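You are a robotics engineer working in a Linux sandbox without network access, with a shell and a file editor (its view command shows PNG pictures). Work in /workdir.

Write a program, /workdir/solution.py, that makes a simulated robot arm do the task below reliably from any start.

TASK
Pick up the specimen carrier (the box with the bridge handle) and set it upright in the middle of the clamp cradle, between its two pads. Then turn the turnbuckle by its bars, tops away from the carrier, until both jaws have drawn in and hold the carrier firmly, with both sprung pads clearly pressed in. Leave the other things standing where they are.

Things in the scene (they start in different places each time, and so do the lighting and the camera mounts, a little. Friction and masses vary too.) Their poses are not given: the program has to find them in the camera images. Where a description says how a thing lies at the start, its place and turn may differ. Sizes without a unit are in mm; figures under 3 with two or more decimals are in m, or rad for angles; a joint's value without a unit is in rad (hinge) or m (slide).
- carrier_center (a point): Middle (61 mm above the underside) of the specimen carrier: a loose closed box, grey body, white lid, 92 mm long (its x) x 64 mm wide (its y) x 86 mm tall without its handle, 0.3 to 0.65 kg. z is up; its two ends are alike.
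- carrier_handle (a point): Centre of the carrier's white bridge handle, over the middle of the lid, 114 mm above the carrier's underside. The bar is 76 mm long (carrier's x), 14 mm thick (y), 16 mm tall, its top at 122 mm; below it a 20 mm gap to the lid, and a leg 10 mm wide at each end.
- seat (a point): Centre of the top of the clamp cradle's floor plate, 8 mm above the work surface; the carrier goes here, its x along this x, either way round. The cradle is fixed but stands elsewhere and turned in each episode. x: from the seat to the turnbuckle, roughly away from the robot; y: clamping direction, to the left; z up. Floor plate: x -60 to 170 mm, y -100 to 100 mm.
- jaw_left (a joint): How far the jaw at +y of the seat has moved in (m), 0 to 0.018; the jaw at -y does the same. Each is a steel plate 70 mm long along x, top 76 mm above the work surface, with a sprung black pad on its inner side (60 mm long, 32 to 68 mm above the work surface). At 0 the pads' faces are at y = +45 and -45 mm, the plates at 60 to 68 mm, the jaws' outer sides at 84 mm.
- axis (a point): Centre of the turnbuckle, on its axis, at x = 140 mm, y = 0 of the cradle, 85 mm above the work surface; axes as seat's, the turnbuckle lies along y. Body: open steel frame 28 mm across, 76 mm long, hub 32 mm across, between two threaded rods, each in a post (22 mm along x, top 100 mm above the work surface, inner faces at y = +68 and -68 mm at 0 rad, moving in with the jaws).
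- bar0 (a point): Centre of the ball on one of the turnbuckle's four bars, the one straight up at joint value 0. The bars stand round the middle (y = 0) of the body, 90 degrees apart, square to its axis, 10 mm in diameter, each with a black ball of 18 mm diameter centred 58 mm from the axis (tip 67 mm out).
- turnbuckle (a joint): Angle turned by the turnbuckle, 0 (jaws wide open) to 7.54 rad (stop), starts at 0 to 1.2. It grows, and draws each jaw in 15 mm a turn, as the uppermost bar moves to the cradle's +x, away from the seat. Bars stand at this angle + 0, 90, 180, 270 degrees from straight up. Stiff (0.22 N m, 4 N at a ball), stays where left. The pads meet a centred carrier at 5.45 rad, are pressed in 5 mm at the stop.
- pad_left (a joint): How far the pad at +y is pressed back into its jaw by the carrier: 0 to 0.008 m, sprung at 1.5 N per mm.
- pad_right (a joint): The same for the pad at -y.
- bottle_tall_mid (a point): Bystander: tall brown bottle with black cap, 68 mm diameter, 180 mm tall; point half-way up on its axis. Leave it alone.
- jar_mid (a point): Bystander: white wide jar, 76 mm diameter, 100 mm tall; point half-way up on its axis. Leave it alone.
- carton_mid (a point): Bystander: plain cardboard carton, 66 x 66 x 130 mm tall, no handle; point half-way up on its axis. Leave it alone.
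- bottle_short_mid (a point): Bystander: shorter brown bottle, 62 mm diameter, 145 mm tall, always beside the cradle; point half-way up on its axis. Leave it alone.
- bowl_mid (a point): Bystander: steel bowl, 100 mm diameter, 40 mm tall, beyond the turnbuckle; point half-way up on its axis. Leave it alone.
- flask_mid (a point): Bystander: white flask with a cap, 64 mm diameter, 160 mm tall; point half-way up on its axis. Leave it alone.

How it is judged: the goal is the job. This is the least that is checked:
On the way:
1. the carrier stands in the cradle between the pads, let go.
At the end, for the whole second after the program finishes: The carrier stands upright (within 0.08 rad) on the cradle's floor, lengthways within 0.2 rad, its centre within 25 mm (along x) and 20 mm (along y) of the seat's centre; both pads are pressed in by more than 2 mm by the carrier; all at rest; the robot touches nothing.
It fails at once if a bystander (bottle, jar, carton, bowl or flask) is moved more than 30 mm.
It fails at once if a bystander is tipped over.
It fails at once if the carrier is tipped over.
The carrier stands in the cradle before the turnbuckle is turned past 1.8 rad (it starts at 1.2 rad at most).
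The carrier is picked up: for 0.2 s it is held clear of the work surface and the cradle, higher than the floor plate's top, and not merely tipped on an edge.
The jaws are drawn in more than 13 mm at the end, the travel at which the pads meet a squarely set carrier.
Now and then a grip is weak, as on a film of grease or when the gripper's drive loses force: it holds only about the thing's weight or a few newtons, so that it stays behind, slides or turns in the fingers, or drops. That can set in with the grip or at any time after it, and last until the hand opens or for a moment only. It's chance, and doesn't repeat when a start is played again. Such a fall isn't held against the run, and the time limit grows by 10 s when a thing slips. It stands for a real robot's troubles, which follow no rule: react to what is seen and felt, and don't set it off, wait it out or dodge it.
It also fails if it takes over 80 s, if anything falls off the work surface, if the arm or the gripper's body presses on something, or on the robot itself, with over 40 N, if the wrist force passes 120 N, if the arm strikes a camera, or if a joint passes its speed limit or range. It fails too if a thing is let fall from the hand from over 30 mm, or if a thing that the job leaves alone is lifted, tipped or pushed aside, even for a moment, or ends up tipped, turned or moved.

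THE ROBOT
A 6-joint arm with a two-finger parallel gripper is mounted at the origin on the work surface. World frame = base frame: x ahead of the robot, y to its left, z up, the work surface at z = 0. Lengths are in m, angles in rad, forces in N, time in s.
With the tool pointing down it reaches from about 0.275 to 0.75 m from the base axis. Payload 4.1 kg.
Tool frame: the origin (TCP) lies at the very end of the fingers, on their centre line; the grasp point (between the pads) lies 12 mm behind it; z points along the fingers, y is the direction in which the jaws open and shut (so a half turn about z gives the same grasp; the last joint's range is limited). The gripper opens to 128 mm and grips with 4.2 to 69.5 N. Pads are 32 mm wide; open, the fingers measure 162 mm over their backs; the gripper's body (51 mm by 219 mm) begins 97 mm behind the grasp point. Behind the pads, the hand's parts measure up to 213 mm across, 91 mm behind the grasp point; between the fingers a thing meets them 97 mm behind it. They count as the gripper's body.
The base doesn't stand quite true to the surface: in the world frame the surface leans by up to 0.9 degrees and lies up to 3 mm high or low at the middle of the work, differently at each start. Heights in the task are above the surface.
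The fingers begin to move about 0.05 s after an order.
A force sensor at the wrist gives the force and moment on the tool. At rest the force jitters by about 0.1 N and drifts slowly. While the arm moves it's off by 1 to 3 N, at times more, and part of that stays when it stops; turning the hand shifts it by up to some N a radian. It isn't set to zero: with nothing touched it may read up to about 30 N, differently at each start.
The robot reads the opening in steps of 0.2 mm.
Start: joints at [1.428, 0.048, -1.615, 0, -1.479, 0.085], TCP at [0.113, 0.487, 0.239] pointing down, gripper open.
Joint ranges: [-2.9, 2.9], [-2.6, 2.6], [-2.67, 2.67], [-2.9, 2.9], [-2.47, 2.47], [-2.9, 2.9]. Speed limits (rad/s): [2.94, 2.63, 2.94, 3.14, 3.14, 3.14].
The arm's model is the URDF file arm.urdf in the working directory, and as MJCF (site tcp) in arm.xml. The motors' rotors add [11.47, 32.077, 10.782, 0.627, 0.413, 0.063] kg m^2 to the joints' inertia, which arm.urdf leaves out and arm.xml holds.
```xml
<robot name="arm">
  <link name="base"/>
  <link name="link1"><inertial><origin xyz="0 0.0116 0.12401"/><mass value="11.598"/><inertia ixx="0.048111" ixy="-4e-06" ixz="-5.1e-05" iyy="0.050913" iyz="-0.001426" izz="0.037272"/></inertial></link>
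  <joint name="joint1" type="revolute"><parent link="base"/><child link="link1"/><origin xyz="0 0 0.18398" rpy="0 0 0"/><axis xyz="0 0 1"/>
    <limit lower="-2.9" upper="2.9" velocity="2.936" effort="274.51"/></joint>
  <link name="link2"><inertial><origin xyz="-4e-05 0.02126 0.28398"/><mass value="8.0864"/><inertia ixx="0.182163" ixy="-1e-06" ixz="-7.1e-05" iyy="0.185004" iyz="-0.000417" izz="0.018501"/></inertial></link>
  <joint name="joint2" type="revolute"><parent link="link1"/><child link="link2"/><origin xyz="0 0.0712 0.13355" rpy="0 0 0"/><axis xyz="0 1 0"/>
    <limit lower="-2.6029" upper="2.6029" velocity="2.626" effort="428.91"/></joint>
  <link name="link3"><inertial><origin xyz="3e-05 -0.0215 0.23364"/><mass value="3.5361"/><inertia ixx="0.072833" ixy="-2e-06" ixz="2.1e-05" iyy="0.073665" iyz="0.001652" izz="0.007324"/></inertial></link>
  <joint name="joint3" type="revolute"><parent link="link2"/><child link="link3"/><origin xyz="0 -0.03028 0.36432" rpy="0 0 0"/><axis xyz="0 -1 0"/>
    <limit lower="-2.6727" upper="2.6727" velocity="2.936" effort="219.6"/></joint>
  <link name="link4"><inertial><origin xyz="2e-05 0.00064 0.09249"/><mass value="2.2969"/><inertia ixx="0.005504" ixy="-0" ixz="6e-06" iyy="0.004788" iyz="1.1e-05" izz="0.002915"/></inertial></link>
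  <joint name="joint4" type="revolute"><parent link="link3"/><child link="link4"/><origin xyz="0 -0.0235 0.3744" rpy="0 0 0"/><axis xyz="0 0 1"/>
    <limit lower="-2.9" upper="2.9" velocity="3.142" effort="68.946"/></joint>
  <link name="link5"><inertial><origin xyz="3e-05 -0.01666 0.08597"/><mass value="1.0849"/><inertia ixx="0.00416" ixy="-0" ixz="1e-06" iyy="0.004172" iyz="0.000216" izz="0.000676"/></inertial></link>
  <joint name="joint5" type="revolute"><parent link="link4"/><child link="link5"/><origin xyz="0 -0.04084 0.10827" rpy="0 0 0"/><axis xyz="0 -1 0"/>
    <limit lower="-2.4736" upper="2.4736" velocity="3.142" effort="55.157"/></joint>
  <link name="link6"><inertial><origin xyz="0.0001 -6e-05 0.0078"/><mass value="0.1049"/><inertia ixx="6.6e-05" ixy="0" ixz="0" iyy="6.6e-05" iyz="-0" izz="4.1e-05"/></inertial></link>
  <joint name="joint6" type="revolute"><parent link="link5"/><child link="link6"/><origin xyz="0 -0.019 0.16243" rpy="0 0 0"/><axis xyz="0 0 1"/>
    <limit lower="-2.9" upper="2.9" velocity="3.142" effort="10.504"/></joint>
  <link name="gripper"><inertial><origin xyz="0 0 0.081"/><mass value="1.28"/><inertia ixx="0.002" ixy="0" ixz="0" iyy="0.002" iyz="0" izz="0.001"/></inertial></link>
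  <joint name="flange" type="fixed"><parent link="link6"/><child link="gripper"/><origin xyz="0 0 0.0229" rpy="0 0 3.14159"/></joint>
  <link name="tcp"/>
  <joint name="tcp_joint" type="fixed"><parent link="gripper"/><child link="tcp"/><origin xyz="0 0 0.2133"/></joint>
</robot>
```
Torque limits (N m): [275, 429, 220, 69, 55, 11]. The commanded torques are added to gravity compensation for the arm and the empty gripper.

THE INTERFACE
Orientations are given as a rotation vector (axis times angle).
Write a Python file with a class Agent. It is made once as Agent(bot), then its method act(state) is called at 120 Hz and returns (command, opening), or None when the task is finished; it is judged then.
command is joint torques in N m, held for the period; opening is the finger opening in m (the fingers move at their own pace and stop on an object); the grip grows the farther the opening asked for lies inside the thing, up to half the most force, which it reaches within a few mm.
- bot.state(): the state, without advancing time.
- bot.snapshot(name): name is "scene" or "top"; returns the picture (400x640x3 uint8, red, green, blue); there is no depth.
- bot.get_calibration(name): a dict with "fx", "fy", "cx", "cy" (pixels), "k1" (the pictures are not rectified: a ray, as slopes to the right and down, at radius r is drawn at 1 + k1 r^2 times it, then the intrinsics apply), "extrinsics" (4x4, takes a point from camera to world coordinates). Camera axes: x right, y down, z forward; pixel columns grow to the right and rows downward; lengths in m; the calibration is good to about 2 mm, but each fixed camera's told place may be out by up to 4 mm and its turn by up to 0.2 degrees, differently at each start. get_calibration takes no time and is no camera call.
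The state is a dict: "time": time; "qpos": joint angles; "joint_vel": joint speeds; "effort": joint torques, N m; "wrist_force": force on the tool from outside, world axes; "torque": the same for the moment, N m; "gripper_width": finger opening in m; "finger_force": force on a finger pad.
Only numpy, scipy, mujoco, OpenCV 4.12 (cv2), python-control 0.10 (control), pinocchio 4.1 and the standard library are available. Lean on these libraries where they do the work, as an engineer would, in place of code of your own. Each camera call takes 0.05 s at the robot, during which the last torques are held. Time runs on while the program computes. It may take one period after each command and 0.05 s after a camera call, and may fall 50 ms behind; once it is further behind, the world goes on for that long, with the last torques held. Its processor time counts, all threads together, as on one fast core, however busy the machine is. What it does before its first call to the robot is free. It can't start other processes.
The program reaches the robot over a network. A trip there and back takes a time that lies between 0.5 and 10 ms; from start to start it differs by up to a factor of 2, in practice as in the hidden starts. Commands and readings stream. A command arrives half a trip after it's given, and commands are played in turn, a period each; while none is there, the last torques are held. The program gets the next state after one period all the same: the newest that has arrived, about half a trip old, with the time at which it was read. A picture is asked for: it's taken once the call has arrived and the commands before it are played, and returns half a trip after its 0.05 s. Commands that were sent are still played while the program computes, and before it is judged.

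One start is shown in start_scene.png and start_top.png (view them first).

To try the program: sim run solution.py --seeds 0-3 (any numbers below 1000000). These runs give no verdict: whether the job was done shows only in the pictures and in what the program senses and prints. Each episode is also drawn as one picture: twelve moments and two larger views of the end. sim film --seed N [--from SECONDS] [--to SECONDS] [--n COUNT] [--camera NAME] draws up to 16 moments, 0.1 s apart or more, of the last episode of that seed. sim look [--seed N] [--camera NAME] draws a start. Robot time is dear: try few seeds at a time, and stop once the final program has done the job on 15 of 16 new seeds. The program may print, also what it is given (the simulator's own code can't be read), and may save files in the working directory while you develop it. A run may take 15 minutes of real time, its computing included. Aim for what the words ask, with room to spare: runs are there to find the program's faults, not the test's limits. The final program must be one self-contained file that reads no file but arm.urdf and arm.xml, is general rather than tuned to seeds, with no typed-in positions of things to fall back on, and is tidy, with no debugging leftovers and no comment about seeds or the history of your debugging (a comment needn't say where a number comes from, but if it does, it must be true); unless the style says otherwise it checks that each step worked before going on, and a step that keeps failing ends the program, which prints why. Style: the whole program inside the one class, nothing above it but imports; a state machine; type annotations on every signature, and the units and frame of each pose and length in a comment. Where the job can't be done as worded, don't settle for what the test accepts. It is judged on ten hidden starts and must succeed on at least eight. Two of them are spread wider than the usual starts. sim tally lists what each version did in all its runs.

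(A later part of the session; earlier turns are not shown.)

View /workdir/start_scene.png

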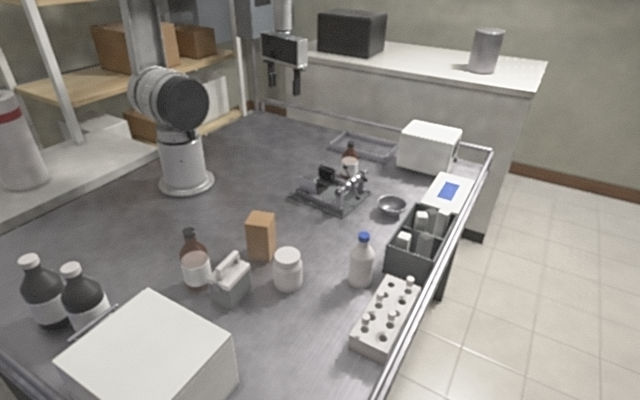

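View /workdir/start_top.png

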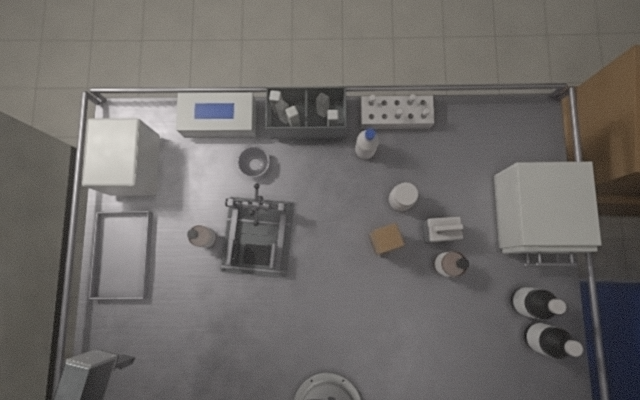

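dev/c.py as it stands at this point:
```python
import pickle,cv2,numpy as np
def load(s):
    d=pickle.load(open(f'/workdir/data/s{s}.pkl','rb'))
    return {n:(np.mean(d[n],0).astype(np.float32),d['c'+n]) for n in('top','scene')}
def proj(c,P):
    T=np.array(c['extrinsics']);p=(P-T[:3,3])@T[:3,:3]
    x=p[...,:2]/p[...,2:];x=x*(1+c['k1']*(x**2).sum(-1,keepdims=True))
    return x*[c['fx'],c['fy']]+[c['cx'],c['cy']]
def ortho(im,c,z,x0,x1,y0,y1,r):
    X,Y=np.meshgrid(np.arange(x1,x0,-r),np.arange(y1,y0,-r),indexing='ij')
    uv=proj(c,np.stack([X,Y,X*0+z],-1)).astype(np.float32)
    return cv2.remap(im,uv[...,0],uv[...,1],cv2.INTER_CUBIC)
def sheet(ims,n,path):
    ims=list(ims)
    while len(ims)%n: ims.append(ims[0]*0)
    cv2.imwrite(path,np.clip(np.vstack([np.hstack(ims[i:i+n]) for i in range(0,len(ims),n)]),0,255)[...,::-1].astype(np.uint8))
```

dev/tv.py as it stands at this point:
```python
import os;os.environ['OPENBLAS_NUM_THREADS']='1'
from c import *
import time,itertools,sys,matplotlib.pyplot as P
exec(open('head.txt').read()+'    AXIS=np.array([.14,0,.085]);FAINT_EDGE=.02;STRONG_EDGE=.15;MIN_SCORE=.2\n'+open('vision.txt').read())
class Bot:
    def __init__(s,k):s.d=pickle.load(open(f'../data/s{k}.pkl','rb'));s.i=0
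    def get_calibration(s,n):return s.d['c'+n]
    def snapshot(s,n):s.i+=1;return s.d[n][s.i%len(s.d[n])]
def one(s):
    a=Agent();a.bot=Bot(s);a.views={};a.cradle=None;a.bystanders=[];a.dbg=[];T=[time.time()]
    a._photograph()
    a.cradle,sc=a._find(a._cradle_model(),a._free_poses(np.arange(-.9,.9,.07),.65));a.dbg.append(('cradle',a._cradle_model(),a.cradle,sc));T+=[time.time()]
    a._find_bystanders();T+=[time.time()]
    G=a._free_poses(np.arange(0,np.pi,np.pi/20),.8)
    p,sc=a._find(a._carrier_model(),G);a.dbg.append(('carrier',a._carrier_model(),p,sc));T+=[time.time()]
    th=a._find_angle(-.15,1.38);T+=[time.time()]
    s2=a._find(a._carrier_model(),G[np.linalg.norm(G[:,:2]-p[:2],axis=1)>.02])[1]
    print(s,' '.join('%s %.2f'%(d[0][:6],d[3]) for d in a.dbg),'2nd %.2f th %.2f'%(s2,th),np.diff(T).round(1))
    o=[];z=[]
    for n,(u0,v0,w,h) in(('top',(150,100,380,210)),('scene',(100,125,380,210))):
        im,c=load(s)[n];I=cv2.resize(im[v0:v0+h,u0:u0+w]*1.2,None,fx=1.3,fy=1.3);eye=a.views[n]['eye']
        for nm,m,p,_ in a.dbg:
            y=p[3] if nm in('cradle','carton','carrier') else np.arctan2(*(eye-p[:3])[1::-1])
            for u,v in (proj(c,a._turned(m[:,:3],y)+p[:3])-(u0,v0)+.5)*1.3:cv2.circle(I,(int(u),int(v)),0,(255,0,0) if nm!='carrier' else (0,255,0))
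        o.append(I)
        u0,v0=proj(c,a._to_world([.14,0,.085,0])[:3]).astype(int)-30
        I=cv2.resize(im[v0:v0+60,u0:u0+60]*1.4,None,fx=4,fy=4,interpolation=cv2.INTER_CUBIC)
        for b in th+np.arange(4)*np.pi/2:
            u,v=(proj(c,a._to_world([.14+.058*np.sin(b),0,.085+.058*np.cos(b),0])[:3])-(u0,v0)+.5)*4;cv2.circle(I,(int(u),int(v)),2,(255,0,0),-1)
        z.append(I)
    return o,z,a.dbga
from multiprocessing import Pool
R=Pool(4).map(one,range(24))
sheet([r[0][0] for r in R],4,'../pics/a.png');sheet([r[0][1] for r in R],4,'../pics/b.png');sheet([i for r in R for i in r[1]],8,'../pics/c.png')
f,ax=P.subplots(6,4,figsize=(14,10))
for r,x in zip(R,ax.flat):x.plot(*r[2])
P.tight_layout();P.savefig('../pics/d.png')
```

```bash
cd /workdir/dev; cat > main.txt <<'E'
    """Sets the specimen carrier in the clamp cradle and screws the clamp shut.

    States: survey -> grasp -> carry -> centre -> set_down -> inspect -> turn -> inspect -> done.
    A step that goes wrong leads through let_go or straight to inspect, which looks again and
    picks the step to resume. Each state is a generator that yields one torque per period and
    returns the next state's name.

    A pose is (x, y, z, yaw) in m and rad. A thing's pose is that of the middle of its underside;
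    the hand's is that of the TCP, fingers down, opening along the pose's y. The cradle frame
    has the seat's axes and its origin on the work surface below the seat.
    """

    Steps = Generator[np.ndarray, None, Any]

    PERIOD = 1 / 120  # s
    MAX_VISITS = {"survey": 3, "grasp": 5, "turn": 4}

    # Joint servo; the friction was measured on the arm.
    KP, KD, KI = 500.0, 34.0, 1500.0  # 1/s^2, 1/s, 1/s^3
    DRY_FRICTION = np.array([3.0, 4.3, 2.1, 0.88, 0.6, 0.19])  # N m
    VISCOUS_FRICTION = np.array([2.4, 3.0, 1.5, 0.55, 0.3, 0.1])  # N m s/rad
    MAX_TORQUE = np.array([200.0, 280.0, 150.0, 50.0, 40.0, 8.0])  # N m

    # Vision
    FAINT_EDGE, STRONG_EDGE = 0.02, 0.15  # change of log brightness per pixel
    MIN_SCORE, MIN_CRADLE_SCORE = 0.42, 0.25

    # Heights in m above the surface that the carrier stands on
    TRAVEL_Z = 0.24  # empty hand's TCP, clear of every bystander
    LID_Z = 0.086
    HANDLE_TOP_Z = 0.122
    GRIP_Z = 0.100  # TCP while the pads hold the handle
    CARRY_Z = 0.038  # carrier's underside over free surface: low, so that a slip does no harm

    OPEN = 0.044  # m, finger opening to pass over the handle
    FINGER = 0.017  # m, from the TCP to a shut finger's back
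    FLOOR_Z = 0.008  # m, cradle frame
    PAD_STIFFNESS = 1500.0  # N/m
    AXIS = np.array([0.140, 0.0, 0.085])  # m, cradle frame
    STOP = 7.54  # rad, turnbuckle angle
    STROKE = (-0.80, 0.92)  # rad from straight up: earliest start and end of a bar's push

    def __init__(self, bot: Any) -> None:
        cv2.setNumThreads(1)
        self.bot = bot
        self.model = mujoco.MjModel.from_xml_path("arm.xml")
        self.model.opt.gravity[:] = 0
        self.model.opt.disableflags |= mujoco.mjtDisableBit.mjDSBL_CONSTRAINT
        self.data = mujoco.MjData(self.model)

        self.views: dict[str, dict[str, np.ndarray]] = {}
        self.cradle: np.ndarray | None = None  # pose as seen, world
        self.carrier = np.zeros(4)  # pose as last seen or held, world
        self.bystanders: list[tuple[str, np.ndarray, float, float]] = []  # name, pose (world), radius, height (m)
        self.all_seen = False
        self.correction = np.zeros(4)  # cradle's pose as felt minus as seen, world
        self.surface_z = 0.0  # m, world: work surface under the carrier, as felt
        self.route = np.zeros((0, 4))  # carrier poses, cradle frame
        self.angle = 0.0  # rad, turnbuckle
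        self.placed = False
        self.stalled = False

        self.state = bot.state()
        self.forces = np.tile(self.state["wrist_force"], (12, 1))  # N, world, newest last
        self.joint_targets = np.tile(self.state["qpos"], (3, 1))  # rad: last, present and next period
        self.error_sum = np.zeros(6)  # rad s
        self.target = self._hand_pose()  # commanded hand pose, world
        self.opening = self.OPEN  # m
        self.problem = ""
        self.steps = self._run()

    def act(self, state: dict[str, Any]) -> tuple[np.ndarray, float] | None:
        self.state = state
        self.forces = np.vstack([self.forces[1:], state["wrist_force"]])
        torque = next(self.steps, None)
        return None if torque is None else (torque, self.opening)

    # ------------------------------------------------------------------ state machine

    def _run(self) -> Steps:
        states = {"survey": self._survey, "grasp": self._grasp, "carry": self._carry, "centre": self._centre,
                  "set_down": self._set_down, "let_go": self._let_go, "inspect": self._inspect, "turn": self._turn}
        visits = dict.fromkeys(states, 0)
        name = "survey"
        while name in states and visits[name] < self.MAX_VISITS.get(name, np.inf):
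            visits[name] += 1
            name = yield from states[name]()
        print("Done: the carrier is clamped." if name == "done" else f"Giving up: {self.problem}.")

    def _setback(self, problem: str, next_state: str) -> str:
        """Reports a step that did not work and passes on the state to go to."""
        self.problem = problem
        print(f"{self.state['time']:.1f} s: {problem}")
        return next_state

    def _survey(self) -> Steps:
        """Finds the cradle, the bystanders, the carrier and the turnbuckle's angle."""
        yield from self._rest()
        self._photograph()
        self.cradle, self.bystanders = None, []
        self.cradle, score = self._find(self._cradle_model(), self._free_poses(np.arange(-0.9, 0.9, 0.07), 0.65))
        if score < self.MIN_CRADLE_SCORE:
            return self._setback("the cradle is not to be seen", "survey")
        self._find_bystanders()
        self.carrier, score = self._find(self._carrier_model(), self._free_poses(np.arange(20) * np.pi / 20, 0.78))
        if score < self.MIN_SCORE:
            return self._setback("the carrier is not to be seen", "survey")
        self.angle = self._find_angle(-0.1, 1.32)
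        return "grasp"

    def _grasp(self) -> Steps:
        """Plans the route, feels for the lid's height and grips the handle."""
        self.placed = False
        self.route = self._plan_route()
        x, y, _, yaw = self._to_world(self.route[0])
        self.opening = self.OPEN
        yield from self._swing([x, y, self.TRAVEL_Z, yaw])
        yield from self._move_z(self.HANDLE_TOP_Z + 0.018)
        if (yield from self._move_z(self.LID_Z + 0.016, 0.08, self._force_guard(8.0))):
            return self._setback("the fingers were stopped above the lid", "inspect")
        ground_z = yield from self._feel_lid()
        if ground_z is None:
            return self._setback("the carrier's lid was not felt", "inspect")
        on_plate = (np.abs(self.route[0, :2] - (0.055, 0)) < (0.115, 0.1)).all()
        self.surface_z = ground_z - self.FLOOR_Z * on_plate
        yield from self._move_z(ground_z + self.GRIP_Z)
        self.opening = 0.0
        yield from self._hold(0.55)
        if self._grip_failing():
            return self._setback("no firm grip on the handle", "let_go")
        return "carry"

    def _carry(self) -> Steps:
        """Lifts the carrier and takes it along the route to above the seat."""
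        for pose in self._to_world(self.route[1:]):
            watch = self._grip_failing if pose[2] <= self.CARRY_Z else self._grip_lost
            pose += (*self.correction[:2], self.surface_z + self.GRIP_Z, 0)
            if (yield from self._move_z(pose[2], 0.25, watch)):
                return self._setback("the grip gave way", "let_go")
            if (yield from self._move(pose, 0.3, watch, self._force_guard(14.0))):
                return self._setback("the grip gave way" if watch() else "the carrier met something", "let_go")
        return "centre"

    def _centre(self) -> Steps:
        """Touches each pad with the hanging carrier and moves it midway between them."""
        hover_z = self.surface_z + self.FLOOR_Z + self.GRIP_Z + 0.014  # m, world
        if (yield from self._move_z(hover_z, 0.07, self._grip_failing, self._force_guard(6.0))):
            return self._setback("the carrier slipped or caught going down between the pads", "let_go")
        start = self.target.copy()  # hand pose, world
        left = self._turned(np.array([0, 1, 0, 0]), self.cradle[3])
        contacts = []  # m, cradle frame y of the TCP as the carrier meets each pad
        for side in (1, -1):
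            felt = yield from self._touch(side * left[:3], 0.026, 2.2, 0.02, self._grip_failing)
            if felt is None:
                return self._setback("the grip gave way" if self._grip_failing() else "a pad was not felt", "let_go")
            pose, force = felt
            contacts.append(self._to_cradle(pose)[1] - side * force / self.PAD_STIFFNESS)
            if side > 0:
                yield from self._move(start)
        self.correction = left * np.mean(contacts)
        yield from self._move(self._to_world([0, 0, hover_z, 0]) + self.correction)
        return "set_down"

    def _set_down(self) -> Steps:
        """Lowers the carrier onto the floor plate, lets go, and feels the lid for the cradle's height."""
        if (yield from self._touch((0, 0, -1), 0.035, 3.0, 0.015, self._grip_lost)) is None:
            return self._setback("the carrier was not felt to land on the floor plate", "let_go")
        self.opening = self.OPEN
        yield from self._hold(0.3)
        self.carrier = self.target * (1, 1, 0, 1)
        ground_z = yield from self._feel_lid()
        if ground_z is None:
            return self._setback("the seated carrier's lid was not felt", "inspect")
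        self.correction[2] = ground_z - self.FLOOR_Z
        self.placed = True
        return "inspect"

    def _let_go(self) -> Steps:
        """Puts the carrier down where it is, if it is still in the hand, and opens the fingers."""
        if not self._grip_lost() and self.target[2] > self.surface_z + self.GRIP_Z + 0.001:
            depth = self.target[2] - self.surface_z - self.LID_Z  # m
            yield from self._touch((0, 0, -1), depth, 3.0, 0.025, self._grip_lost)
        self.opening = self.OPEN
        yield from self._hold(0.4)
        self.carrier = self.target * (1, 1, 0, 1)
        return "inspect"

    def _inspect(self) -> Steps:
        """Moves the arm out of view, looks at carrier and turnbuckle, and decides what is left to do."""
        yield from self._move_z(max(self.TRAVEL_Z, self.target[2]))
        bearing = max(np.arctan2(pose[1], pose[0]) for pose in (self.carrier, self.cradle)) + 0.8
        yield from self._swing([0.42 * np.cos(bearing), 0.42 * np.sin(bearing), self.TRAVEL_Z, bearing])
        yield from self._rest()
        for spread in (0.04, 0.15):  # m, around the last known place
            self._photograph()
            shifts = np.arange(-spread, spread, 0.004)
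            poses = self.carrier + self._pose_grid(shifts, shifts, np.arange(24) * np.pi / 24)
            on_plate = (np.abs(self._to_cradle(poses)[:, :2] - (0.055, 0)) < (0.115, 0.1)).all(axis=1)
            poses[:, 2] = self.FLOOR_Z * on_plate
            pose, score = self._find(self._carrier_model(), poses)
            if score > self.MIN_SCORE:
                break
        else:
            return self._setback("the carrier is not to be seen standing upright", "failed")
        self.carrier = pose
        self.angle = self._find_angle(self.angle - np.pi / 4, self.angle + np.pi / 4)
        x, y, _, yaw = self._to_cradle(pose)
        if not self.placed:
            return "grasp"
        if abs(x) > 0.016 or abs(y) > 0.006 or abs(np.sin(yaw)) > 0.1:
            return self._setback("the carrier stands askew or off the seat", "grasp" if self.angle < 1.5 else "failed")
        past_stop = (self.angle - self.STOP + np.pi / 4) % (np.pi / 2) - np.pi / 4  # rad; the bars look alike
        return "done" if self.stalled and abs(past_stop) < 0.15 and self.angle > self.STOP - 2 else "turn"

    def _turn(self) -> Steps:
        """Pushes one bar after another over the top with a shut finger's back, as far as the stop."""
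        first, last = self.STROKE
        forward = self._turned(np.array([1, 0, 0, 0]), self.cradle[3])
        gap = 0.010 * forward  # m, world: the finger comes down this far behind a bar
        over_z = self.correction[2] + self.AXIS[2] + 0.080  # m, world: above every ball
        bar = (self.angle - first) % (np.pi / 2) + first  # rad from straight up
        x, y, z, yaw = self._push_pose(bar) - gap
        self.opening = 0.0
        self.stalled = False
        yield from self._swing([x, y, self.TRAVEL_Z, yaw])
        yield from self._move_z(over_z)
        blocked = yield from self._move_z(z, 0.1, self._force_guard(9.0))
        while not blocked:
            yield from self._hold(0.1)
            unloaded = self._force()
            upright = self.angle - bar  # rad, turnbuckle angle with this bar straight up
            end = min(last, self.STOP - upright - 0.2)
            arc = [self.target] + [self._push_pose(a) for a in np.linspace(bar, max(end, bar + 0.05), 12)]
            loads: list[float] = []  # N
            self.stalled = yield from self._glide(arc, 0.11, self._force_guard(22.0, loads))
            if end < last and not self.stalled:
                self.stalled = (yield from self._touch(forward[:3], 0.030, 6.0, 0.015)) is not None
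                self.angle = self.STOP if self.stalled else self.STOP + 0.3 - np.pi / 2
                yield from self._move(self.target - gap)
                return "inspect" if self.stalled else self._setback("the turnbuckle's stop was not felt", "inspect")
            if self.stalled:
                ball_x = self._to_cradle(self._hand_pose())[0] - self.AXIS[0] + self.FINGER + 0.009  # m from the axis
                self.angle = upright + np.arcsin(np.clip(ball_x / 0.058, -1, 1))
                yield from self._move(self.target - 1.5 * gap)
                return self._setback("the turnbuckle stalled early", "inspect")
            if end - bar > 0.5 and np.median(loads[len(loads) // 2:]) < 1.5:
                return self._setback("no bar was felt during a push", "inspect")
            self.angle, bar = upright + last, last - np.pi / 2
            blocked = yield from self._glide(self._hop(self._push_pose(bar) - gap), 0.25, self._force_guard(18.0))
        return self._setback("the fingers were stopped on the way to a bar", "inspect")

    def _push_pose(self, bar: float) -> np.ndarray:
        """The hand pose (world) at which a finger's back meets a bar at the given angle (rad from straight up)."""
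        tip_z = 0.058 * np.cos(bar) - np.interp(bar, (0, self.STROKE[1]), (0.010, 0.004))  # m above the axis
        face_x = 0.058 * np.sin(bar) - 0.009  # m beyond the axis, touching the ball
        if bar > 0:
            face_x = min(face_x, tip_z * np.tan(bar) - 0.005 / np.cos(bar))  # the tip's edge meets the rod first
        return self._to_world([*(self.AXIS + (face_x - self.FINGER, 0, tip_z)), np.pi / 2]) + self.correction

    def _hop(self, goal: np.ndarray) -> list[np.ndarray]:
        """Hand poses (world) from the end of a push, over the next ball, down to the goal pose (world)."""
        via = np.array([(0.006, 0.052), (-0.010, 0.070), (-0.050, 0.072), (-0.069, 0.061)])  # x, z: m from the axis
        local = [(self.AXIS[0] + x, 0, self.AXIS[2] + z, np.pi / 2) for x, z in via]
        return [self.target, *(self._to_world(local) + self.correction), goal]

    # ------------------------------------------------------------------ sensing

    def _hand_pose(self) -> np.ndarray:
        """The measured hand pose (world)."""
        self.data.qpos[:] = self.state["qpos"]
        mujoco.mj_kinematics(self.model, self.data)
        rotation = self.data.site_xmat[0].reshape(3, 3)
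        return np.append(self.data.site_xpos[0], np.arctan2(rotation[1, 0], rotation[0, 0]))

    def _force(self, samples: int = 4) -> np.ndarray:
        """The wrist force (N, world, not zeroed), averaged over the newest samples."""
        return self.forces[-samples:].mean(axis=0)

    def _force_guard(self, limit: float, record: list[float] | None = None) -> Callable[[], bool]:
        """A test of whether the wrist force has changed from now by over limit (N); it can record the changes."""
        reference = self._force(8)

        def exceeded() -> bool:
            change = float(np.linalg.norm(self._force() - reference))
            if record is not None:
                record.append(change)
            return change > limit

        return exceeded

    def _grip_lost(self) -> bool:
        """Whether the fingers have shut further than the handle allows."""
        return self.state["gripper_width"] < 0.009

    def _grip_failing(self) -> bool:
        """Whether the fingers hold anything other than the handle, or hold it feebly."""
        return self._grip_lost() or self.state["gripper_width"] > 0.022 or self.state["finger_force"] < 12.0

    def _feel_lid(self) -> Steps:
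        """Lowers the open fingers onto the lid; returns the z (m, world) of the carrier's underside, or None."""
        felt = yield from self._touch((0, 0, -1), 0.038, 3.0, 0.018)
        return None if felt is None else felt[0][2] - self.LID_Z

    def _touch(self, direction: Any, reach: float, threshold: float, speed: float,
               *guards: Callable[[], bool]) -> Steps:
        """Creeps along direction (world) at speed (m/s), at most reach (m), until resisted by threshold (N).

        Returns the hand pose (world) and the resisting force (N), or None if nothing was met.
        """
        yield from self._hold(0.15)
        reference = self._force(10)
        step = np.append(direction, 0) * speed * self.PERIOD  # m, world
        for tick in range(round(reach / speed / self.PERIOD) + 10):
            if any(guard() for guard in guards):
                break
            resistance = float((reference - self._force()) @ direction)
            if resistance > threshold:
                return self._hand_pose(), resistance
            yield self._servo(self.target + step * min(1, tick / 20))
        return None

    # ------------------------------------------------------------------ motion

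    def _servo(self, pose: np.ndarray) -> np.ndarray:
        """Makes pose (world) the hand's target; returns this period's computed torques (N m)."""
        self.target = pose
        self.joint_targets = np.vstack([self.joint_targets[1:], self._solve_joints(pose)])
        before, now, after = self.joint_targets
        velocity = (after - before) / (2 * self.PERIOD)
        error = now - self.state["qpos"]
        self.error_sum = np.clip(self.error_sum + error * self.PERIOD, -0.004, 0.004)
        self.data.qpos[:] = self.state["qpos"]
        self.data.qvel[:] = self.state["joint_vel"]
        self.data.qacc[:] = ((after - 2 * now + before) / self.PERIOD ** 2 + self.KP * error
                             + self.KD * (velocity - self.state["joint_vel"]) + self.KI * self.error_sum)
        mujoco.mj_inverse(self.model, self.data)
        friction = 0.85 * self.DRY_FRICTION * np.tanh(velocity / 0.005) + self.VISCOUS_FRICTION * velocity
        return np.clip(self.data.qfrc_inverse + friction, -self.MAX_TORQUE, self.MAX_TORQUE)

    def _solve_joints(self, pose: np.ndarray) -> np.ndarray:
        """Joint angles (rad) for a hand pose (world) close to the last target."""
        cos, sin = np.cos(pose[3]), np.sin(pose[3])
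        wanted = np.array([[cos, sin, 0], [sin, -cos, 0], [0, 0, -1]])
        jacobian = np.zeros((6, 6))
        self.data.qpos[:] = self.joint_targets[-1]
        for _ in range(2):
            mujoco.mj_kinematics(self.model, self.data)
            mujoco.mj_comPos(self.model, self.data)
            mujoco.mj_jacSite(self.model, self.data, jacobian[:3], jacobian[3:], 0)
            turn = wanted @ self.data.site_xmat[0].reshape(3, 3).T
            miss = np.append(pose[:3] - self.data.site_xpos[0], (turn - turn.T)[(2, 0, 1), (1, 2, 0)] / 2)
            self.data.qpos += np.linalg.solve(jacobian.T @ jacobian + 1e-5 * np.eye(6), jacobian.T @ miss)
        return self.data.qpos.copy()

    def _hold(self, duration: float) -> Steps:
        """Keeps the hand at its target for duration (s)."""
        for _ in range(round(duration / self.PERIOD)):
            yield self._servo(self.target)

    def _rest(self) -> Steps:
        """Settles, then commands no torque: gravity compensation and friction hold the arm during long thought."""
        yield from self._hold(0.15)
        self.error_sum[:] = 0
        yield np.zeros(6)

    def _follow(self, path: Callable[[float], np.ndarray], duration: float, *guards: Callable[[], bool]) -> Steps:
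        """Runs through path (0..1 to hand pose, world) in duration (s); returns whether a guard braked it."""
        phase, rate, braking = 0.0, 1.0, 0.0
        while phase < 1 and rate > 0:
            phase = min(1.0, phase + rate * self.PERIOD / duration)
            pose = path(phase ** 3 * (10 - 15 * phase + 6 * phase ** 2))
            speed = np.linalg.norm((pose - self.target) * (1, 1, 1, 0.1)) / self.PERIOD  # m/s
            yield self._servo(pose)
            if not braking and any(guard() for guard in guards):
                braking = 3.0 * self.PERIOD / max(speed, 0.01)  # share of the speed shed per period at 3 m/s^2
            rate -= braking
        return braking > 0

    @staticmethod
    def _duration(distance: float, speed: float, acceleration: float) -> float:
        """Time (s) of a minimum-jerk move over distance (m or rad) within a peak speed and acceleration."""
        return max(1.875 * abs(distance) / speed, np.sqrt(5.8 * abs(distance) / acceleration), 0.02)

    def _glide(self, poses: Any, speed: float, *guards: Callable[[], bool]) -> Steps:
        """Moves along a spline through hand poses (world) at up to speed (m/s); returns whether a guard tripped."""
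        chords = np.linalg.norm(np.diff(poses, axis=0) * (1, 1, 1, 0.15), axis=1) + 1e-9  # m
        spline = interpolate.CubicSpline(np.append(0, np.cumsum(chords)) / chords.sum(), poses, bc_type="natural")
        return (yield from self._follow(spline, self._duration(chords.sum(), speed, 1.2), *guards))

    def _move(self, pose: Any, speed: float = 0.3, *guards: Callable[[], bool]) -> Steps:
        """Moves straight to a hand pose (world) at up to speed (m/s); returns whether a guard tripped."""
        return (yield from self._glide([self.target, pose], speed, *guards))

    def _move_z(self, z: float, speed: float = 0.4, *guards: Callable[[], bool]) -> Steps:
        """Moves straight up or down to z (m, world) at up to speed (m/s); returns whether a guard tripped."""
        return (yield from self._move([*self.target[:2], z, self.target[3]], speed, *guards))

    def _swing(self, pose: Any) -> Steps:
        """Moves the empty hand to a pose (world) on an arc around the base."""
        start, end = (np.array([np.hypot(p[0], p[1]), np.arctan2(p[1], p[0]), p[2], p[3]]) for p in (self.target, pose))
        change = end - start  # radius (m), bearing (rad), z (m), yaw (rad)

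        def path(share: float) -> np.ndarray:
            radius, bearing, z, yaw = start + share * change
            return np.array([radius * np.cos(bearing), radius * np.sin(bearing), z, yaw])

        yield from self._follow(path, max(self._duration(np.hypot(change[0], change[2]), 0.4, 1.5),
                                          self._duration(change[1], 1.8, 4.0),
                                          self._duration(change[3] - change[1], 2.0, 8.0)))

    # ------------------------------------------------------------------ route planning

    def _obstacles(self, start: np.ndarray) -> np.ndarray:
        """Rounded boxes to keep out of: rows of x, y, yaw, half length, half width, radius, height.

        Like the carrier's start pose they are in m and rad, cradle frame. The radius includes a
        safety margin, narrower for a bystander that the carrier starts close to.
        """
        rows = [(0.055, side * 0.068, 0, 0.100, 0.026, 0.006, 0.076) for side in (1, -1)]  # jaws with pads
        rows.append((0.140, 0, 0, 0.016, 0.095, 0.018, 0.105))  # posts and turnbuckle body
        rows.append((0.140, 0, 0, 0.067, 0.009, 0.015, 0.152))  # bars
        for name, pose, radius, height in self.bystanders:
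            x, y, _, yaw = self._to_cradle(pose)
            shape = (radius, radius, 0) if name == "carton" else (0, 0, radius)
            row = np.array([x, y, yaw, *shape, height])
            row[5] += np.clip(self._gap(start, row) - 0.002, 0.012, 0.018)
            rows.append(row)
        return np.array(rows)

    @staticmethod
    def _gap(poses: np.ndarray, obstacle: np.ndarray) -> np.ndarray:
        """A lower bound (m) on the level distance from the carrier at poses (cradle frame) to an obstacle."""
        x, y, yaw, half_x, half_y, radius, _ = obstacle
        dx, dy = poses[..., 0] - x, poses[..., 1] - y
        skew_cos, skew_sin = np.abs(np.cos(poses[..., 3] - yaw)), np.abs(np.sin(poses[..., 3] - yaw))
        carrier, box = (0.046, 0.032), (half_x, half_y)  # m, half sizes
        gap = 0.0
        for angle, own, other in ((poses[..., 3], carrier, box), (yaw, box, carrier)):
            cos, sin = np.cos(angle), np.sin(angle)
            along = np.abs(cos * dx + sin * dy) - own[0] - skew_cos * other[0] - skew_sin * other[1]
            across = np.abs(cos * dy - sin * dx) - own[1] - skew_sin * other[0] - skew_cos * other[1]
            gap = np.maximum(gap, np.hypot(np.maximum(along, 0), np.maximum(across, 0)))
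        return gap - radius

    def _terrain(self, poses: np.ndarray, obstacles: np.ndarray, extra: float) -> tuple[np.ndarray, np.ndarray]:
        """Per carrier pose (cradle frame), with obstacles widened by extra (m): the height (m above the
        work surface) at which to carry it, and a cost for passing close to things."""
        height = np.full(poses.shape[:-1], self.CARRY_Z if self.all_seen else 0.215)
        crowding = np.zeros_like(height)
        for obstacle in obstacles:
            gap = self._gap(poses, obstacle)
            height = np.maximum(height, (gap < extra) * (obstacle[6] + 0.032))
            crowding = np.maximum(crowding, 2 * np.clip(1 - gap / 0.02, 0, 1))
        return height, crowding

    def _plan_route(self) -> np.ndarray:
        """Carrier poses (cradle frame) from its place to the seat; each z is the height of the leg leading there.

        The route goes round things where it can and over them where it must. It stays within the
        stretch of surface between the robot, the carrier and the cradle.
        """
        start = self._to_cradle(self.carrier)
        obstacles = self._obstacles(start)
        metric = np.array([1, 1, 0, 0.08])  # m of route per unit of x, y, z, yaw
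        climb = 60.0  # added cost of 1 m of route per m of height

        cells = np.arange(-90, 91) * 0.01  # m
        spots = np.stack(np.meshgrid(cells, cells, [0.0], [0.0], indexing="ij"), axis=-1)[:, :, 0, 0]
        x, y = np.moveaxis(self._to_world(spots)[..., :2], -1, 0)
        ends = self._to_world([start, (0, 0, 0, 0), (-0.13, -0.03, 0, 0), (-0.13, 0.03, 0, 0)])
        allowed = ((np.hypot(x, y) > 0.28) & (np.hypot(x, y) < 0.79) & (x > 0.15) & (x < ends[:, 0].max() + 0.012)
                   & (y > ends[:, 1].min() - 0.012) & (y < ends[:, 1].max() + 0.012))
        yaws = np.arange(-14, 15) * np.pi / 12
        wrist = yaws + self.cradle[3] - np.arctan2(y, x)[..., None]  # rad, about minus the last joint's angle
        valid = allowed[..., None] & (np.abs(wrist) < 2.4)
        i, j, k = np.nonzero(valid)
        nodes = np.c_[cells[i], cells[j], np.zeros(len(i)), yaws[k]]
        height, crowding = self._terrain(nodes, obstacles, 0.002)
        toll = 1 + crowding + climb * (height - self.CARRY_Z)

        numbers = np.full(np.add(valid.shape, 1), -1)
        numbers[i, j, k] = np.arange(len(nodes))
        neighbours = np.array([numbers[i + a - 1, j + b - 1, k + c - 1] for a, b, c in list(np.ndindex(3, 3, 3))[:13]])
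        tail, head = np.nonzero(neighbours >= 0)[1], neighbours[neighbours >= 0]
        costs = np.linalg.norm((nodes[tail] - nodes[head]) * metric, axis=1) * (toll[tail] + toll[head]) / 2
        graph = sparse.csr_matrix((costs, (tail, head)), shape=(len(nodes),) * 2)
        seat = np.abs(nodes).sum(axis=1).argmin()
        cost, towards_seat = dijkstra(graph, directed=False, indices=seat, return_predecessors=True)

        offsets = start - nodes
        offsets[:, 3] = (offsets[:, 3] + np.pi / 2) % np.pi - np.pi / 2  # the carrier's two ends are alike
        chain = [int((cost + 30 * np.linalg.norm(offsets * metric, axis=1)).argmin())]
        while towards_seat[chain[-1]] >= 0:
            chain.append(towards_seat[chain[-1]])
        points = np.vstack([nodes[chain[0]] + offsets[chain[0]], nodes[chain]])

        # The cheapest few straight legs between points of that chain.
        spans = points[None] - points[:, None]
        samples = points[:, None, None] + spans[:, :, None] * np.linspace(0, 1, 40)[:, None]
        height, crowding = self._terrain(samples, obstacles, 0.0)
        height = height.max(axis=2)
        toll = 1 + crowding.mean(axis=2) + climb * (height - self.CARRY_Z)
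        legs = np.triu(0.1 + np.linalg.norm(spans * metric, axis=2) * toll, 1)
        _, previous = dijkstra(legs, indices=0, return_predecessors=True)
        corners = [len(points) - 1]
        while corners[0] > 0:
            corners.insert(0, previous[corners[0]])
        route = points[corners]
        route[1:, 2] = height[corners[:-1], corners[1:]]
        return route

E
sed -i '/unloaded = self._force()/d' main.txt
cat head.txt main.txt vision.txt | grep -v '# DBG' > ../solution.py
cat > tp.py <<'E'
import os;os.environ['OPENBLAS_NUM_THREADS']='1'
import sys;sys.path[:0]=['/workdir','/workdir/dev'];os.chdir('/workdir')
from c import *
import time
from solution import Agent
class Bot:
    def __init__(s,k):s.d=pickle.load(open(f'data/s{k}.pkl','rb'));s.i=0
    def get_calibration(s,n):return s.d['c'+n]
    def state(s):return s.d['st']
    def snapshot(s,n):s.i+=1;return s.d[n][s.i%len(s.d[n])]
def one(s):
    a=Agent(Bot(s));list(a._survey());t=time.time();r=a._plan_route();t=time.time()-t
    print(s,round(t,2),r[:,2].round(3),r[:,3].round(2),'mingap %.3f'%min(a._gap(r[0],o) for o in a._obstacles(r[0])[4:]),a.target.round(3) if s==0 else '',(a.joint_targets[-1]-a.state['qpos']) if s==0 else '')
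    I=ortho(*load(s)['top'],0.05,0.2,0.85,-0.55,0.5,0.0022)*1.2;w=a._to_world(r)
    for p,q in zip(w,w[1:]):
        for u in np.linspace(0,1,5):
            m=p+(q-p)*u;C=a._turned(np.array([[1,1],[1,-1],[-1,-1],[-1,1]])*[.046,.032],m[3])+m[:2]
            cv2.polylines(I,[((np.array([.85,.5])-C)/.0022)[:,::-1].astype(np.int32)],True,(0,255,0) if q[2]<.04 else (255,0,0))
    return I
if __name__=='__main__':
    from multiprocessing import Pool
    sheet(Pool(4).map(one,range(24)),4,'pics/a.png')
E
python tp.py | sort -n
```

View /workdir/pics/a.png

```text
0 0.22 [0.    0.038 0.038 0.038] [-1.31  0.    0.    0.  ] mingap 0.016 [0.113 0.487 0.238 1.343] [ 6.02653583e-05 -1.63125613e-03 -1.69873270e-03 -7.55550511e-05
1 0.2 [0.    0.038 0.038 0.038 0.038] [-1.63 -1.57 -1.57  0.    0.  ] mingap 0.017  
  1.55678380e-03  6.72918320e-05]
2 0.15 [0.    0.038 0.038 0.038 0.038] [-1.03 -0.79 -0.52  0.    0.  ] mingap 0.019  
3 0.34 [0.    0.038 0.038 0.038 0.038] [1.59 0.   0.   0.   0.  ] mingap 0.026  
4 0.13 [0.    0.038 0.137 0.137 0.108] [-0.91  0.    0.    0.    0.  ] mingap 0.020  
5 0.24 [0.    0.038 0.038 0.038 0.038] [0.92 0.   0.   0.   0.  ] mingap 0.012  
6 0.07 [0.    0.038 0.038 0.038] [0.96 0.   0.   0.  ] mingap 0.033  
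7 0.28 [0.    0.038 0.038 0.038 0.038 0.038] [1.16 0.52 0.   0.   0.   0.  ] mingap 0.039  
8 0.28 [0.    0.038 0.038 0.038] [0.11 0.   0.   0.  ] mingap 0.021  
9 0.29 [0.    0.038 0.038 0.038] [-0.77 -0.52  0.    0.  ] mingap 0.029  
10 0.1 [0.    0.038 0.038 0.038] [-0.29  0.    0.    0.  ] mingap 0.041  
11 0.5 [0.    0.038 0.038 0.038 0.038] [-0.11  0.    0.    0.    0.  ] mingap 0.008  
12 0.39 [0.    0.038 0.132 0.038 0.038 0.038] [0.91 1.05 1.05 0.26 0.   0.  ] mingap 0.011  
13 0.14 [0.    0.038 0.038 0.038 0.038] [0.76 0.79 0.26 0.   0.  ] mingap 0.042  
14 0.1 [0.    0.038 0.038 0.038] [-0.33  0.    0.    0.  ] mingap 0.039  
15 0.48 [0.    0.132 0.038 0.038 0.038] [-0.59 -0.52 -0.26  0.    0.  ] mingap 0.020  
16 0.17 [0.    0.038 0.038 0.038 0.038] [ 0.5  -0.26  0.    0.    0.  ] mingap 0.012  
17 0.16 [0.    0.038 0.038 0.038] [-0.36  0.    0.    0.  ] mingap 0.016  
18 0.43 [0.    0.038 0.038 0.038 0.038 0.038 0.038] [-1.58 -1.05 -1.05 -0.52  0.    0.    0.  ] mingap 0.020  
19 0.17 [0.    0.038 0.038 0.038] [0.09 0.   0.   0.  ] mingap 0.056  
20 0.34 [0.    0.038 0.162 0.162 0.162 0.038 0.038 0.038] [-2.12 -1.31 -1.31 -1.31 -1.31 -1.31  0.    0.  ] mingap 0.026  
21 0.25 [0.    0.038 0.038 0.038] [0.35 0.   0.   0.  ] mingap 0.039  
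22 0.13 [0.    0.038 0.038 0.038] [-0.77  0.    0.    0.  ] mingap 0.038  
23 0.27 [0.    0.038 0.038 0.038 0.038] [-0.3  0.   0.   0.   0. ] mingap 0.037
```

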